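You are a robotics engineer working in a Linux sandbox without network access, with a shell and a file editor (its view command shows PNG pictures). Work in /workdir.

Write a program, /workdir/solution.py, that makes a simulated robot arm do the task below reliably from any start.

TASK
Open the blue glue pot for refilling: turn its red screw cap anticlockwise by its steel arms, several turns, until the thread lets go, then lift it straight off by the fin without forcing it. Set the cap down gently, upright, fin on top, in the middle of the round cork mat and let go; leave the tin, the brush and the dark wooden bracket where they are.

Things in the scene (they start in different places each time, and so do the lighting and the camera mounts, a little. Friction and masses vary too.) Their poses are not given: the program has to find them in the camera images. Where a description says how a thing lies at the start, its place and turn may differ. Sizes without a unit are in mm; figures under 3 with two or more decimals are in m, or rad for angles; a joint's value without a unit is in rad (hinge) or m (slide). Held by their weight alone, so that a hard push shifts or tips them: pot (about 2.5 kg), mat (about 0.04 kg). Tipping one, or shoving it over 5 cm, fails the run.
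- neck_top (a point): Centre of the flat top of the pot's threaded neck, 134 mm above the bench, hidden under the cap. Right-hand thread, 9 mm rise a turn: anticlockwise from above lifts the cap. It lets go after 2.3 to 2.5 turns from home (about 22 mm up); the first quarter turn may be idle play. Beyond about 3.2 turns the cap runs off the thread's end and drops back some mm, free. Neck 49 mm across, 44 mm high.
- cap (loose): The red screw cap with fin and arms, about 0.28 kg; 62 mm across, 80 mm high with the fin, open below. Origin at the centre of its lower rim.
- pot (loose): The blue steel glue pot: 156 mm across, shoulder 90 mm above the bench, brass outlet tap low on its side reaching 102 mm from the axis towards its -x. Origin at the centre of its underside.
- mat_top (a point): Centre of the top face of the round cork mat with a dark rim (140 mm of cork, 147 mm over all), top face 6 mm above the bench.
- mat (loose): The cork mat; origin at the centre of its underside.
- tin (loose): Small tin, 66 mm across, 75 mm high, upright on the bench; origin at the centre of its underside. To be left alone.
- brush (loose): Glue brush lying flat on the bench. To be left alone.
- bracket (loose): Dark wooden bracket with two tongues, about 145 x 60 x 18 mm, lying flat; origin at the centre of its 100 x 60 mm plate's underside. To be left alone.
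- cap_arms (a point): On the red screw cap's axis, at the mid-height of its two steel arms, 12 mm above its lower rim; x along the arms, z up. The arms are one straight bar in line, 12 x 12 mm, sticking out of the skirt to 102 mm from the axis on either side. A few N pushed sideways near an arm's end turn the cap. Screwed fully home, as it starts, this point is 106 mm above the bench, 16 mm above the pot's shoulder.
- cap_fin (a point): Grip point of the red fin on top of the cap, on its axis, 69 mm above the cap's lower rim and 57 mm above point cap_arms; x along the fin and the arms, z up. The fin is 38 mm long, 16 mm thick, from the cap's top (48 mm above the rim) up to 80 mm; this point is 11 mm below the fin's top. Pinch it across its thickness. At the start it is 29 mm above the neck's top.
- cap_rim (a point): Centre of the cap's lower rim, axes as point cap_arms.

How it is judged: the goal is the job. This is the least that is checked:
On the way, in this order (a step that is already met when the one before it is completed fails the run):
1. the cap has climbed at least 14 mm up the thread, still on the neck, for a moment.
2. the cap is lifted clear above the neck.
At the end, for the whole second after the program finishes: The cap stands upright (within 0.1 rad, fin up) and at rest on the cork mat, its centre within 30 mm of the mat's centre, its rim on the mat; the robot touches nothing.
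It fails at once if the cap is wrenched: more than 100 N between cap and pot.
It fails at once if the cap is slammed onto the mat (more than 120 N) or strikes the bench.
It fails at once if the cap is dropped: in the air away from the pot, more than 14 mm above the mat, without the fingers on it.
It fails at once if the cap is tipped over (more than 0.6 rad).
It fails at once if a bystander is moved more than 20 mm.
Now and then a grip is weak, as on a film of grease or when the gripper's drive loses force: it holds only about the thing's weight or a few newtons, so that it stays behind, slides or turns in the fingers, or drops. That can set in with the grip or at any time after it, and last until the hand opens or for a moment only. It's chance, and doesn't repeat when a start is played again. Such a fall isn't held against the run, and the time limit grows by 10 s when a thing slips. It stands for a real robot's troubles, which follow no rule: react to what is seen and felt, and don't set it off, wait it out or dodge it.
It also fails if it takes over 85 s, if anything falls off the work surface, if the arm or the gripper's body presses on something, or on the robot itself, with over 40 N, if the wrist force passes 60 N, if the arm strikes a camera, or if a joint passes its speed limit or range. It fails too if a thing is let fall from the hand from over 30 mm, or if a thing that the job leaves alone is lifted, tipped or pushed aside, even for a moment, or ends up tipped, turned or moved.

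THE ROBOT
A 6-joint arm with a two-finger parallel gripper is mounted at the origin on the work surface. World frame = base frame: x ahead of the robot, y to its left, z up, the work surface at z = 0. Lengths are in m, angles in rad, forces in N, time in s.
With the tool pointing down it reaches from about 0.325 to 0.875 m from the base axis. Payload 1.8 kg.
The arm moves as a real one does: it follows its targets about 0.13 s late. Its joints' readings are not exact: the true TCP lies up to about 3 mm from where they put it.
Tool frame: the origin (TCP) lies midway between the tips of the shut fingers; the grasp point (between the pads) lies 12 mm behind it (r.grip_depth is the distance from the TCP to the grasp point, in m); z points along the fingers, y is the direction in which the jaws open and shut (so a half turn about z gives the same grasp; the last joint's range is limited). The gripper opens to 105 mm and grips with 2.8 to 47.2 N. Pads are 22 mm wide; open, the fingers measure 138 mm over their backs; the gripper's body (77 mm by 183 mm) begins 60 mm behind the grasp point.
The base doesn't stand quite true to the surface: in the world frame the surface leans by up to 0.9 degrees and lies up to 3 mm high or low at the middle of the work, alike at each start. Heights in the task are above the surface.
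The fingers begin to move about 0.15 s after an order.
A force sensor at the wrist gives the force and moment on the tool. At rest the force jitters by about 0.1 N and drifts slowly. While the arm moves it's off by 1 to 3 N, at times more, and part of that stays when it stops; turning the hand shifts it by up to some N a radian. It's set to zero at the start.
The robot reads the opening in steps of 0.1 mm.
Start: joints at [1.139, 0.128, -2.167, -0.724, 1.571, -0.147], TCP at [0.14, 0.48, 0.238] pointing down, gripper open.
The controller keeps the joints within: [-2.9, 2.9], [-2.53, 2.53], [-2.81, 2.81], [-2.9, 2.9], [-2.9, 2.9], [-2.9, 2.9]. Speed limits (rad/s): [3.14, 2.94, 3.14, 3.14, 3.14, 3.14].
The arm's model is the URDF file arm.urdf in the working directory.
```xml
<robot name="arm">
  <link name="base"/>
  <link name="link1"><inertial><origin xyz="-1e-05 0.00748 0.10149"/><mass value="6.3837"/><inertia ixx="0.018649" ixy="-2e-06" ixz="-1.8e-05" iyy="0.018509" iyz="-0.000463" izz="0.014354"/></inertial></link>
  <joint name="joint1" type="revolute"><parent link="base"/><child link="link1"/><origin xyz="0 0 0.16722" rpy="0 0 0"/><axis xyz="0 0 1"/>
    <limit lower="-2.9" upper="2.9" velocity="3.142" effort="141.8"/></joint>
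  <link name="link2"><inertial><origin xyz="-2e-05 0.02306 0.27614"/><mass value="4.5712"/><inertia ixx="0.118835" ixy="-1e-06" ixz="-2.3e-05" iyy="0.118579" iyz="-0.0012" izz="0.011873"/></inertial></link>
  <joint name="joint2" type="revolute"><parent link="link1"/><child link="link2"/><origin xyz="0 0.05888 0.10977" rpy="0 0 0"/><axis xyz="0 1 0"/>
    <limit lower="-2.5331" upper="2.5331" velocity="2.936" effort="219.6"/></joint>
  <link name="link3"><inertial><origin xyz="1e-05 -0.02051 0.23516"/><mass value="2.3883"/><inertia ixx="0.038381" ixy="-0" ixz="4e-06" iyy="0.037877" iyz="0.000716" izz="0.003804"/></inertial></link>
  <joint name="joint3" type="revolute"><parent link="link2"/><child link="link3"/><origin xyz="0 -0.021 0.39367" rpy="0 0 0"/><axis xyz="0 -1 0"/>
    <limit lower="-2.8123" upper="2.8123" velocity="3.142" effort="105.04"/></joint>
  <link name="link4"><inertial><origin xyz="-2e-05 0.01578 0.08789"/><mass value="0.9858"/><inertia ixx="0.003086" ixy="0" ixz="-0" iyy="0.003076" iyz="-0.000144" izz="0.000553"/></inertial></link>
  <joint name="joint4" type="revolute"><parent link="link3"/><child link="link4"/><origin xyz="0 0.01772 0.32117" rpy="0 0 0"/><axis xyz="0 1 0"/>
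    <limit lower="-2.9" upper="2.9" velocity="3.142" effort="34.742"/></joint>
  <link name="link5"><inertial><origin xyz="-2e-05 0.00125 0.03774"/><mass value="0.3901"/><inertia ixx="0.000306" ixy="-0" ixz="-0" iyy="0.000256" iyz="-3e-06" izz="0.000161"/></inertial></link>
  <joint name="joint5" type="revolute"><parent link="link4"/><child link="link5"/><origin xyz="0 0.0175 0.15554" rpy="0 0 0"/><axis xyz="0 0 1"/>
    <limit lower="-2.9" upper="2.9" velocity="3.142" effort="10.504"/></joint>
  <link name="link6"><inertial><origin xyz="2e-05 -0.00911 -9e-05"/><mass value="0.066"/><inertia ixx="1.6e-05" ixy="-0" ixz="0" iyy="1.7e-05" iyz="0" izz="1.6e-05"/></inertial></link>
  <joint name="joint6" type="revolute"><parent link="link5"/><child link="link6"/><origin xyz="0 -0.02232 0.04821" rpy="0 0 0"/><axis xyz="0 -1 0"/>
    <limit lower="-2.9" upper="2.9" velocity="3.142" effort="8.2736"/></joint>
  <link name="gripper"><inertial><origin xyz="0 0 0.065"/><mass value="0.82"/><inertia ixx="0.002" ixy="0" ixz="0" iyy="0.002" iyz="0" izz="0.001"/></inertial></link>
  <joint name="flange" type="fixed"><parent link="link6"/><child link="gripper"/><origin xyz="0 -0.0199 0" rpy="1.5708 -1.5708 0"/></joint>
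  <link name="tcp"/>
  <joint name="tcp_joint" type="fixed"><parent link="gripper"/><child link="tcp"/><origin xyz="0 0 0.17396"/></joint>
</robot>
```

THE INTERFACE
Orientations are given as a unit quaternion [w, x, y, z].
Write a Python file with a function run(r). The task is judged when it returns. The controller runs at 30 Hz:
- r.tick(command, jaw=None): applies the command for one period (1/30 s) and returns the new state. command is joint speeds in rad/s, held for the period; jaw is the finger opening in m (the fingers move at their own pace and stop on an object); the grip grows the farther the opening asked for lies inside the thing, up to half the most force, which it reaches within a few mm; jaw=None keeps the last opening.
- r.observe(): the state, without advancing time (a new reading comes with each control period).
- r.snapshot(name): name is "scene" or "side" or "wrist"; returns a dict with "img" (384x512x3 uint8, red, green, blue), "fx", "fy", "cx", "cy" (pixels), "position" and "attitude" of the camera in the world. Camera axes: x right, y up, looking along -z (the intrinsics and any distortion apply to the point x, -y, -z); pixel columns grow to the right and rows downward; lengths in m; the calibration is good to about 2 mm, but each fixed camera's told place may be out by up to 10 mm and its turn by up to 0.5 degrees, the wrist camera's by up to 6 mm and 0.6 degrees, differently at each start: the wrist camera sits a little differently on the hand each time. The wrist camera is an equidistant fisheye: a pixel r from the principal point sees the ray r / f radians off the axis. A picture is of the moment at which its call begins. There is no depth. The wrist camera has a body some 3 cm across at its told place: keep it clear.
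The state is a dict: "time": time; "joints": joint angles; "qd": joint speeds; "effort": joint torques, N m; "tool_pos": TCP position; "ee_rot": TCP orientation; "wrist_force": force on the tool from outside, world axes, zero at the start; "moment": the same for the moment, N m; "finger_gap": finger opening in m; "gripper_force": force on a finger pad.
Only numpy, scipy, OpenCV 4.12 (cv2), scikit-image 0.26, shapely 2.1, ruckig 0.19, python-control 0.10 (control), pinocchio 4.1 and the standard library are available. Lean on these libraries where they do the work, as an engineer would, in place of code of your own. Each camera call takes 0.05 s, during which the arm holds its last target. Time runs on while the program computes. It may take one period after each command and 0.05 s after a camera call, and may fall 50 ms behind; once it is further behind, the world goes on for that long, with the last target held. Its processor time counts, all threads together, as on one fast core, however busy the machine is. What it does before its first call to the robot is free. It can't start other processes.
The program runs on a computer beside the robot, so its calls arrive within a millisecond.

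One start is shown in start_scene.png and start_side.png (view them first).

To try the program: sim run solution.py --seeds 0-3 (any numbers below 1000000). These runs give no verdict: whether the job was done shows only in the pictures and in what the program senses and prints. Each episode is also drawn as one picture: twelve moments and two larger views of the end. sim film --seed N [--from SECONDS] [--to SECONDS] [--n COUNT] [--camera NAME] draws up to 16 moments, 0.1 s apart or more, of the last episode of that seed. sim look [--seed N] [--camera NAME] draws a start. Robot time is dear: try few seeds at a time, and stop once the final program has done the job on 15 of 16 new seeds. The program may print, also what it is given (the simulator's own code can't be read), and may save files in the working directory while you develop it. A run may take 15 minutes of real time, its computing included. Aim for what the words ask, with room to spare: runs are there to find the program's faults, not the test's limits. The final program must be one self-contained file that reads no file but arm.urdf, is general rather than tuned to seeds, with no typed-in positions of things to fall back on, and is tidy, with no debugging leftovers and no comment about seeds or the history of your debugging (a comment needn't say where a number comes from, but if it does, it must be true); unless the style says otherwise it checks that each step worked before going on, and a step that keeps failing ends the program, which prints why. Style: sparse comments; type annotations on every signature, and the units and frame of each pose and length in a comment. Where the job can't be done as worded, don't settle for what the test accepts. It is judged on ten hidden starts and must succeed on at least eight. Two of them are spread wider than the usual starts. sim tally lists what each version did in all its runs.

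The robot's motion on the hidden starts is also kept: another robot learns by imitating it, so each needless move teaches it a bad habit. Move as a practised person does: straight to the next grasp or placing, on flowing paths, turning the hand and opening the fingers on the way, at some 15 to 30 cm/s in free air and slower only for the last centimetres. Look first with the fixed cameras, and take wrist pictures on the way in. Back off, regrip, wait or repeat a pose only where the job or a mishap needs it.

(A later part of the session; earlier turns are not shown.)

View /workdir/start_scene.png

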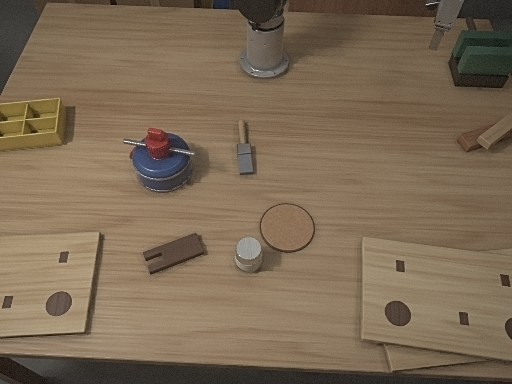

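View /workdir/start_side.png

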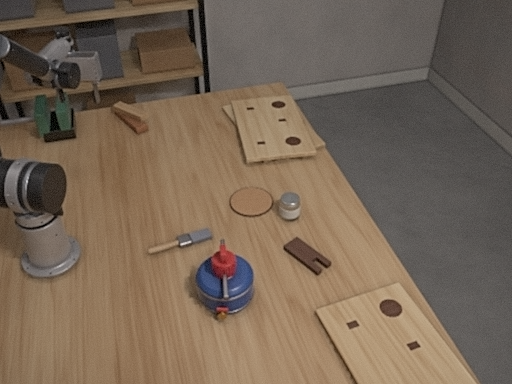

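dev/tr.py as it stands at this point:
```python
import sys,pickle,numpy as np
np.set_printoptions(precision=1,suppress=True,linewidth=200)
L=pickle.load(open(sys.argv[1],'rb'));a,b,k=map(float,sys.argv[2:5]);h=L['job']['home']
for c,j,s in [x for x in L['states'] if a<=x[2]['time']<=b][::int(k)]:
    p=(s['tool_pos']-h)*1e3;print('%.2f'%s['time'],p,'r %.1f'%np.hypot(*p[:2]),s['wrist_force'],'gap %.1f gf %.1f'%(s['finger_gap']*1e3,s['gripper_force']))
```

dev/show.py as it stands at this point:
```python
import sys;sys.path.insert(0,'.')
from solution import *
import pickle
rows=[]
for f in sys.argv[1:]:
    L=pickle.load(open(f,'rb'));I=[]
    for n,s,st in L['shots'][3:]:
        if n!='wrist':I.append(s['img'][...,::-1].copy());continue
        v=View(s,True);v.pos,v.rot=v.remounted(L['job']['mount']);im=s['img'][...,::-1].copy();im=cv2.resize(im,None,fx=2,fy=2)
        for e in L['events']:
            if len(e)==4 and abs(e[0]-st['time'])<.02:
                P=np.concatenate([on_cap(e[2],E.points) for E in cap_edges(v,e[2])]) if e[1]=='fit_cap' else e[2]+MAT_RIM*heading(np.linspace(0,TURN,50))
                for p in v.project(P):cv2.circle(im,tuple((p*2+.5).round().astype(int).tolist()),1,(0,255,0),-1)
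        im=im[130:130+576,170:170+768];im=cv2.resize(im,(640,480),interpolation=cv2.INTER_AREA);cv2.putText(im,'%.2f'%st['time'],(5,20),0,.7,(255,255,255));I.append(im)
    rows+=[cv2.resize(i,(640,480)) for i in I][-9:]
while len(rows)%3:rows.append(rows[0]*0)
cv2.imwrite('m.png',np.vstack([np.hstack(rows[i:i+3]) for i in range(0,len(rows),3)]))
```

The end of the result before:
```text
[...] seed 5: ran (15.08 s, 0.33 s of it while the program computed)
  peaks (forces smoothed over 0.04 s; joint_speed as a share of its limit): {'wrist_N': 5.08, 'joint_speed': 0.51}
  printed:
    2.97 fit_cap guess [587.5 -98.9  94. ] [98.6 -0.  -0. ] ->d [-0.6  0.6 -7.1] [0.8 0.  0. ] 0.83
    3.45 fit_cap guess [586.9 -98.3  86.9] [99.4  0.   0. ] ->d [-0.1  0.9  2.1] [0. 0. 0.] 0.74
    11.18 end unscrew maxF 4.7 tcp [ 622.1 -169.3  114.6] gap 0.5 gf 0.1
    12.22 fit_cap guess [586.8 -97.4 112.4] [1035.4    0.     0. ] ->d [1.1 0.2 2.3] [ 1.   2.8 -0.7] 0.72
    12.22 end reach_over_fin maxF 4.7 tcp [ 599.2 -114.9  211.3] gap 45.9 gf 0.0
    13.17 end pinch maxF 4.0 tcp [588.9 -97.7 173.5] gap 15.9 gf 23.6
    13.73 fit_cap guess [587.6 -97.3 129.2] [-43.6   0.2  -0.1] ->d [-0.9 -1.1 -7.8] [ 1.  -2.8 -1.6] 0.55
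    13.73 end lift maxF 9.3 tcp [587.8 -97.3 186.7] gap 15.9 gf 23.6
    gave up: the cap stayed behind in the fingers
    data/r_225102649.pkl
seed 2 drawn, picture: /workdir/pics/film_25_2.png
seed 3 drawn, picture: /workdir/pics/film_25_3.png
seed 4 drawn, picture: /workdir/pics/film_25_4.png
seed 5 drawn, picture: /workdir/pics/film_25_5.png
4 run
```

```bash
cd /workdir; F=$(grep -o 'data/r_.*pkl' out.txt); set -- $F; python3 dev/tr.py $1 12.2 14 1; echo; python3 dev/tr.py $2 11.6 12.8 1; echo; python3 dev/tr.py $2 14.7 16.2 1;echo; python3 dev/tr.py $3 13.7 15 1;echo; python3 dev/tr.py $4 13 14 1; sed -i 's/\[-9:\]/[2:][-9:]/' dev/show.py; python3 dev/show.py $2 $3 $4
```

View /workdir/m.png

```text
12.22 [  1.6   4.6 107.9] r 4.9 [ 1.1 -0.9  0.1] gap 46.0 gf 0.0
12.26 [  1.5   4.6 103.5] r 4.8 [ 0.4 -0.9 -0.2] gap 46.0 gf 0.0
12.29 [ 1.3  4.6 99.2] r 4.8 [ 0.3 -0.7 -0.2] gap 46.0 gf 0.0
12.32 [ 1.1  4.6 95.2] r 4.7 [ 0.1 -0.3 -0.2] gap 46.0 gf 0.0
12.36 [ 0.9  4.6 91.8] r 4.7 [ 0.   0.4 -0.1] gap 46.0 gf 0.0
12.39 [ 0.8  4.6 88.9] r 4.7 [-0.1 -0.1 -0.2] gap 46.0 gf 0.0
12.43 [ 0.7  4.6 86.6] r 4.6 [-0.   0.3 -0.5] gap 46.0 gf 0.0
12.46 [ 0.7  4.1 85. ] r 4.2 [ 0.4 -0.6 -0.3] gap 46.0 gf 0.0
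12.49 [ 0.8  3.6 84. ] r 3.7 [ 0.2 -0.9 -0.6] gap 45.2 gf 0.0
12.53 [ 0.9  3.1 83.5] r 3.3 [ 0.3 -0.7 -0.3] gap 41.8 gf 0.0
12.56 [ 1.1  2.7 83.3] r 2.9 [-0.  -0.3 -0.1] gap 36.9 gf 0.0
12.59 [ 1.3  2.2 83.2] r 2.6 [-0.2 -0.7 -0.3] gap 31.2 gf 0.0
12.62 [ 1.4  1.9 83.2] r 2.4 [-0.2 -0.5  0.2] gap 25.3 gf 0.0
12.66 [ 1.5  1.6 83.1] r 2.2 [-0.1 -0.5  0.3] gap 19.2 gf 0.0
12.69 [ 1.5  1.4 83. ] r 2.1 [-1.5 -0.5  2.6] gap 15.9 gf 23.5
12.72 [ 1.6  1.2 83. ] r 2.0 [-2.   0.2  3.9] gap 15.9 gf 23.5
12.76 [ 1.7  1.1 82.9] r 2.0 [-3.1  0.7  5.5] gap 15.9 gf 23.5
12.79 [ 1.8  1.1 82.9] r 2.1 [-3.8  0.7  6.7] gap 15.9 gf 23.5
12.82 [ 1.8  1.1 82.8] r 2.1 [-4.3  0.8  8.3] gap 15.9 gf 23.5
12.86 [ 1.9  1.  82.8] r 2.1 [-4.4  0.8  8.4] gap 15.9 gf 23.5
12.89 [ 1.9  1.  82.8] r 2.1 [-4.5  1.2  8.5] gap 15.9 gf 23.5
12.93 [ 1.9  1.  82.8] r 2.1 [-4.3  0.9  8.3] gap 15.9 gf 23.5
12.96 [ 1.9  1.  82.8] r 2.1 [-4.   0.9  8.2] gap 15.9 gf 23.5
12.99 [ 1.8  1.  82.8] r 2.1 [-4.   0.7  9.2] gap 15.9 gf 23.5
13.03 [ 1.6  1.  82.7] r 1.9 [ 0.5  1.2 10.2] gap 15.9 gf 23.5
13.06 [ 1.1  1.  82.8] r 1.5 [2.9 0.4 4.7] gap 15.9 gf 23.5
13.09 [ 0.4  1.  83. ] r 1.0 [ 1.9 -0.4  1.4] gap 15.9 gf 23.5
13.12 [-0.4  0.9 83.3] r 1.0 [ 2.4 -2.4 -1.9] gap 15.9 gf 23.5
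13.16 [-0.9  0.8 83.8] r 1.2 [ 3.1 -4.  -4.7] gap 15.9 gf 23.6

11.60 [ 1.6  4.3 83.8] r 4.6 [-0.2 -0.2 -1. ] gap 46.0 gf 0.0
11.63 [ 1.4  3.9 83.1] r 4.2 [-0.3 -0.2 -0.5] gap 45.2 gf 0.0
11.67 [ 1.4  3.5 82.9] r 3.8 [-0.1 -0.2 -0.8] gap 41.8 gf 0.0
11.70 [ 1.4  3.2 82.9] r 3.5 [-0.2 -0.3 -0.3] gap 36.9 gf 0.0
11.73 [ 1.5  2.8 82.8] r 3.2 [-0.1 -0.1 -0.6] gap 31.2 gf 0.0
11.77 [ 1.4  2.5 82.7] r 2.8 [-0.3 -0.5 -0.5] gap 25.3 gf 0.0
11.80 [ 1.3  2.1 82.5] r 2.5 [-2.1 -0.7  0.8] gap 19.2 gf 1.2
11.83 [ 1.3  1.9 82.4] r 2.3 [ 0.2 -1.6 -0.6] gap 15.9 gf 23.5
11.87 [ 1.3  1.7 82.4] r 2.1 [-0.4 -0.4  0.5] gap 15.9 gf 23.5
11.90 [ 1.3  1.5 82.3] r 2.0 [-0.8  0.3  1. ] gap 15.9 gf 23.5
11.93 [ 1.4  1.3 82.3] r 1.9 [-0.   0.6  0.9] gap 15.9 gf 23.5
11.97 [ 1.4  1.2 82.3] r 1.8 [-0.3  0.6  1.1] gap 15.9 gf 23.5
12.00 [ 1.4  1.1 82.3] r 1.8 [0.  0.8 1.5] gap 15.9 gf 23.5
12.03 [ 1.4  1.1 82.3] r 1.8 [-0.3  0.5  1.2] gap 15.9 gf 23.5
12.07 [ 1.5  1.  82.3] r 1.8 [-0.5  0.4  1.2] gap 15.9 gf 23.5
12.10 [ 1.4  1.1 82.3] r 1.8 [-0.2  0.   1.3] gap 15.9 gf 23.5
12.13 [ 1.1  0.9 82.2] r 1.4 [2.4 0.7 4.3] gap 15.9 gf 23.5
12.17 [ 0.3  0.6 82.2] r 0.7 [6.4 1.3 0.5] gap 15.9 gf 23.5
12.20 [-0.4  0.4 82.7] r 0.5 [ 7.9  1.6 -5.6] gap 15.9 gf 23.7
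12.23 [-0.8  0.3 83.6] r 0.9 [ 4.   0.1 -4.2] gap 15.9 gf 23.6
12.27 [-1.   0.2 84.8] r 1.0 [ 3.7  0.3 -3.6] gap 15.9 gf 23.6
12.30 [-1.   0.2 86.1] r 1.0 [ 2.6  0.3 -3.5] gap 15.9 gf 23.6
12.33 [-0.9  0.3 87.4] r 0.9 [ 2.5 -0.2 -3.7] gap 15.9 gf 23.6
12.37 [-0.8  0.3 88.8] r 0.8 [ 1.4 -0.1 -3.7] gap 15.9 gf 23.6
12.40 [-0.6  0.4 90.5] r 0.7 [ 1.  -0.1 -3. ] gap 15.9 gf 23.6
12.43 [-0.4  0.4 92.4] r 0.6 [ 0.  -0.1 -3.8] gap 15.9 gf 23.6
12.47 [-0.2  0.5 94.5] r 0.5 [-0.4 -0.4 -3.8] gap 15.9 gf 23.6
12.55 [  0.7   0.8 101. ] r 1.0 [-0.3 -0.4 -2.9] gap 15.9 gf 23.6
12.58 [  1.1   1.  103.6] r 1.5 [ 0.3  0.  -3.3] gap 15.9 gf 23.6
12.62 [  1.4   1.1 105.9] r 1.7 [ 0.5 -0.3 -3.2] gap 15.9 gf 23.6
12.65 [  1.5   1.1 108. ] r 1.9 [-0.  -0.7 -3.1] gap 15.9 gf 23.6
12.68 [  1.6   1.1 110.1] r 1.9 [-0. -0. -3.] gap 15.9 gf 23.6
12.72 [  1.7   1.2 112.2] r 2.0 [-0.2  0.4 -3. ] gap 15.9 gf 23.6
12.75 [  1.8   1.2 114.4] r 2.2 [ 0.1 -0.7 -3.2] gap 15.9 gf 23.6
12.78 [  1.9   1.2 116.6] r 2.3 [-0.3 -0.  -2.9] gap 15.9 gf 23.6

14.72 [  24.3 -355.6   50. ] r 356.4 [-0.8 -0.6 -2.6] gap 15.9 gf 23.6
14.75 [  24.6 -355.9   42.4] r 356.7 [ 0.1  0.5 -3. ] gap 15.9 gf 23.6
14.78 [  24.8 -356.1   34.9] r 357.0 [ 0.3 -1.2 -3.1] gap 15.9 gf 23.6
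14.82 [  24.8 -356.2   27.5] r 357.0 [-0.2 -0.9 -2.5] gap 15.9 gf 23.6
14.85 [  24.7 -356.1   20.1] r 357.0 [-0.5 -1.7 -2.4] gap 15.9 gf 23.6
14.88 [  24.4 -356.    12.9] r 356.8 [-0.6 -0.7 -2.9] gap 15.9 gf 23.6
14.92 [  24.  -355.7    6.3] r 356.5 [-0.2 -1.5 -4.4] gap 15.9 gf 23.6
14.95 [  23.6 -355.5    0.3] r 356.2 [-0.  -0.2 -3.9] gap 15.9 gf 23.6
14.98 [  23.1 -355.2   -4.7] r 356.0 [ 0.1 -0.6 -3.9] gap 15.9 gf 23.6
15.02 [  22.8 -355.    -8.8] r 355.8 [-0.6 -1.2 -4.3] gap 15.9 gf 23.6
15.05 [  22.6 -354.9  -11.8] r 355.7 [-0.6 -1.3 -4. ] gap 15.9 gf 23.6
15.08 [  22.6 -354.9  -13.8] r 355.6 [-0.3 -1.1 -3.8] gap 15.9 gf 23.6
15.12 [  22.8 -355.   -15.1] r 355.7 [ 0.8 -0.7 -3.3] gap 15.9 gf 23.6
15.15 [  22.9 -355.1  -15.8] r 355.8 [ 0.7 -0.4 -2.6] gap 15.9 gf 23.6
15.18 [  23.  -355.1  -16.4] r 355.9 [ 0.5 -0.4 -2.6] gap 15.9 gf 23.6
15.22 [  22.9 -355.1  -16.9] r 355.8 [ 0.1 -0.7 -2.5] gap 15.9 gf 23.6
15.25 [  22.8 -355.   -17.5] r 355.7 [ 0.  -0.4 -2.5] gap 15.9 gf 23.6
15.28 [  22.6 -354.9  -18.3] r 355.6 [ 0.  -0.7 -2.8] gap 15.9 gf 23.6
15.32 [  22.4 -354.8  -19.2] r 355.5 [-0.1 -0.3 -2.8] gap 15.9 gf 23.6
15.35 [  22.1 -354.6  -20.3] r 355.3 [ 0.3 -0.4 -3. ] gap 15.9 gf 23.6
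15.38 [  21.8 -354.5  -21.5] r 355.1 [ 0.6 -0.4 -2.7] gap 15.9 gf 23.6
15.42 [  21.5 -354.3  -22.7] r 354.9 [ 0.5 -0.4 -3. ] gap 15.9 gf 23.6
15.45 [  21.2 -354.1  -24. ] r 354.8 [-0.1 -0.7 -2.9] gap 15.9 gf 23.6
15.48 [  21.  -354.   -25.2] r 354.6 [ 0.4 -0.5 -3.1] gap 15.9 gf 23.6
15.52 [  20.9 -353.9  -26.1] r 354.5 [-6.4  4.2 17.5] gap 15.9 gf 23.6
15.55 [  21.6 -354.3  -26.2] r 355.0 [-5.3  2.7 17.4] gap 15.9 gf 23.6
15.58 [  22.1 -354.6  -26.4] r 355.3 [-9.5  5.5 33.1] gap 15.9 gf 23.6
15.62 [  22.1 -354.6  -26.4] r 355.3 [-8.8  4.9 30.5] gap 15.9 gf 23.6
15.65 [  22.  -354.6  -26.3] r 355.2 [-4.6  2.7 17.3] gap 15.9 gf 23.6
15.68 [  21.5 -354.3  -26.6] r 354.9 [ 1.4 -0.7  0.7] gap 16.6 gf 0.0
15.72 [  20.6 -353.7  -27.3] r 354.3 [ 1.2 -0.9 -0.7] gap 20.0 gf 0.0
15.75 [  20.1 -353.5  -27.7] r 354.0 [ 0.5 -0.4 -0.6] gap 24.9 gf 0.0
15.78 [  19.8 -353.3  -27.9] r 353.9 [ 0.6 -0.5 -0.5] gap 30.6 gf 0.0
15.82 [  19.6 -353.2  -28. ] r 353.7 [ 0.4 -0.7 -0.4] gap 36.5 gf 0.0
15.85 [  19.4 -353.1  -28. ] r 353.6 [ 0.4 -0.7 -0.4] gap 41.3 gf 0.0
15.88 [  19.3 -353.   -27.9] r 353.5 [ 0.4 -0.8 -0.5] gap 43.7 gf 0.0
15.92 [  19.1 -352.9  -27.7] r 353.4 [ 0.4 -0.8 -0.7] gap 44.9 gf 0.0
15.95 [  19.  -352.8  -27.1] r 353.3 [ 0.5 -0.7 -0.5] gap 45.5 gf 0.0
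15.98 [  18.8 -352.7  -26. ] r 353.2 [ 0.6 -1.5 -1. ] gap 45.7 gf 0.0
16.02 [  18.8 -352.7  -24.2] r 353.2 [-0.2 -1.2 -1.8] gap 45.9 gf 0.0
16.05 [  19.  -352.8  -21.3] r 353.3 [-0.3 -0.7 -2.1] gap 46.0 gf 0.0
16.08 [  19.3 -353.   -17.6] r 353.6 [-0.3 -0.3 -2.6] gap 46.0 gf 0.0
16.12 [  19.7 -353.3  -13.2] r 353.8 [-0.8 -0.4 -1.4] gap 46.0 gf 0.0
16.15 [  20.2 -353.5   -8.4] r 354.1 [ 0.1 -0.4 -0.9] gap 46.0 gf 0.0

13.71 [ 3.4  3.7 84.9] r 5.1 [ 3.9  2.6 -0.5] gap 46.0 gf 0.0
13.74 [ 3.1  3.4 83.6] r 4.6 [ 4.1  1.9 -0.4] gap 45.2 gf 0.0
13.78 [ 2.9  2.9 82.8] r 4.1 [ 3.8  2.2 -0.5] gap 41.8 gf 0.0
13.81 [ 2.8  2.4 82.5] r 3.7 [ 4.2  1.9 -0.4] gap 36.9 gf 0.0
13.84 [ 2.7  1.9 82.4] r 3.3 [4.6 2.  0. ] gap 31.2 gf 0.0
13.88 [ 2.6  1.5 82.4] r 3.0 [ 4.1  2.2 -0.2] gap 25.3 gf 0.0
13.91 [ 2.4  1.1 82.4] r 2.7 [3.7 2.4 0.5] gap 19.2 gf 0.9
13.94 [ 2.2  0.8 82.3] r 2.4 [1.7 0.6 0.7] gap 15.9 gf 23.5
13.97 [ 2.1  0.6 82.2] r 2.2 [2.5 3.1 2. ] gap 15.9 gf 23.5
14.01 [ 2.1  0.4 82.1] r 2.1 [2.9 3.6 4.2] gap 15.9 gf 23.5
14.04 [ 2.1  0.2 82. ] r 2.1 [2.7 4.3 4.5] gap 15.9 gf 23.5
14.07 [ 2.1  0.1 82.1] r 2.1 [2.4 4.1 5.7] gap 15.9 gf 23.5
14.11 [ 2.2 -0.  82. ] r 2.2 [2.  4.2 6.8] gap 15.9 gf 23.6
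14.14 [ 2.1 -0.1 82. ] r 2.2 [2.1 4.2 7.2] gap 15.9 gf 23.5
14.18 [ 2.1 -0.1 82. ] r 2.1 [2.4 4.1 7. ] gap 15.9 gf 23.5
14.21 [ 2.1 -0.1 82. ] r 2.1 [2.  4.  7.3] gap 15.9 gf 23.5
14.24 [ 2.1 -0.1 82. ] r 2.1 [2.1 3.9 7.3] gap 15.9 gf 23.5
14.28 [ 1.9  0.  81.9] r 1.9 [5.  1.7 9.3] gap 15.9 gf 23.5
14.31 [ 1.5  0.4 81.9] r 1.5 [6.  1.5 4.8] gap 15.9 gf 23.6
14.34 [ 0.8  0.8 82.1] r 1.1 [4.8 1.2 1.6] gap 15.9 gf 23.5
14.38 [ 0.2  1.1 82.4] r 1.2 [ 6.7 -1.2 -2.8] gap 15.9 gf 23.6
14.41 [-0.1  1.2 83.1] r 1.3 [ 6.9 -3.1 -4.1] gap 15.9 gf 23.6
14.44 [-0.   1.2 84.4] r 1.2 [ 6.7 -2.6 -3.3] gap 15.9 gf 23.6
14.47 [ 0.2  1.1 86. ] r 1.1 [ 5.8 -1.3 -2.5] gap 15.9 gf 23.6
14.51 [ 0.3  1.  87.9] r 1.1 [ 5.5 -0.5 -2.5] gap 15.9 gf 23.6
14.54 [ 0.5  1.  90. ] r 1.1 [ 4.2  0.8 -2.4] gap 15.9 gf 23.6
14.57 [ 0.7  1.  92.5] r 1.3 [ 4.1  2.2 -2.2] gap 15.9 gf 23.6
14.61 [ 0.9  1.  95.1] r 1.3 [ 4.1  1.8 -2.2] gap 15.9 gf 23.6

13.00 [ 2.2 -0.1 84.5] r 2.2 [ 2.6 -2.2 -0.1] gap 31.2 gf 0.0
13.03 [ 2.2 -0.2 84.6] r 2.2 [ 2.7 -2.3  0. ] gap 25.3 gf 0.0
13.07 [ 2.2 -0.1 84.5] r 2.2 [ 2.6 -2.1  0. ] gap 19.2 gf 0.0
13.10 [ 2.1 -0.3 84.5] r 2.1 [ 2.5 -2.5  0.2] gap 15.9 gf 23.6
13.13 [ 2.1 -0.3 84.5] r 2.1 [ 2.3 -3.   0.1] gap 15.9 gf 23.6
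13.17 [ 2.1 -0.3 84.5] r 2.1 [ 2.4 -2.9  0.5] gap 15.9 gf 23.6
13.20 [ 2.  -0.3 84.5] r 2.1 [ 2.6 -3.   0.3] gap 15.9 gf 23.6
13.23 [ 2.1 -0.3 84.5] r 2.1 [ 2.3 -3.   0.5] gap 15.9 gf 23.6
13.27 [ 2.  -0.3 84.5] r 2.1 [ 2.5 -3.1  0.7] gap 15.9 gf 23.6
13.30 [ 2.  -0.3 84.5] r 2.1 [ 2.6 -3.1  0.7] gap 15.9 gf 23.6
13.33 [ 2.  -0.3 84.5] r 2.1 [ 2.8 -3.1  0.9] gap 15.9 gf 23.6
13.37 [ 2.  -0.3 84.5] r 2.1 [ 2.8 -3.1  0.7] gap 15.9 gf 23.6
13.40 [ 2.  -0.3 84.5] r 2.0 [ 3.  -3.1  0.9] gap 15.9 gf 23.6
13.43 [ 1.6 -0.2 84.5] r 1.6 [ 4.5 -4.2  2.2] gap 15.9 gf 23.6
13.47 [ 0.8  0.  84.5] r 0.8 [ 4.1 -4.5  2. ] gap 15.9 gf 23.6
13.50 [-0.1  0.3 84.8] r 0.3 [ 2.7 -3.9 -1.3] gap 15.9 gf 23.6
13.53 [-0.7  0.5 85.6] r 0.8 [ 6.1 -4.6 -5.3] gap 15.9 gf 23.6
13.57 [-0.5  0.4 87.1] r 0.7 [ 4.2 -3.7 -3. ] gap 15.9 gf 23.6
13.60 [-0.2  0.4 88.9] r 0.4 [ 2.8 -2.6 -2.5] gap 15.9 gf 23.6
13.63 [-0.   0.3 90.7] r 0.3 [ 2.  -3.1 -3.2] gap 15.9 gf 23.6
13.67 [ 0.2  0.2 92.8] r 0.3 [ 1.9 -3.3 -3.1] gap 15.9 gf 23.6
13.70 [ 0.5  0.2 95.1] r 0.5 [ 2.2 -2.7 -3.3] gap 15.9 gf 23.6
13.73 [ 0.9  0.1 97.7] r 0.9 [ 2.8 -2.8 -2.6] gap 15.9 gf 23.6
```

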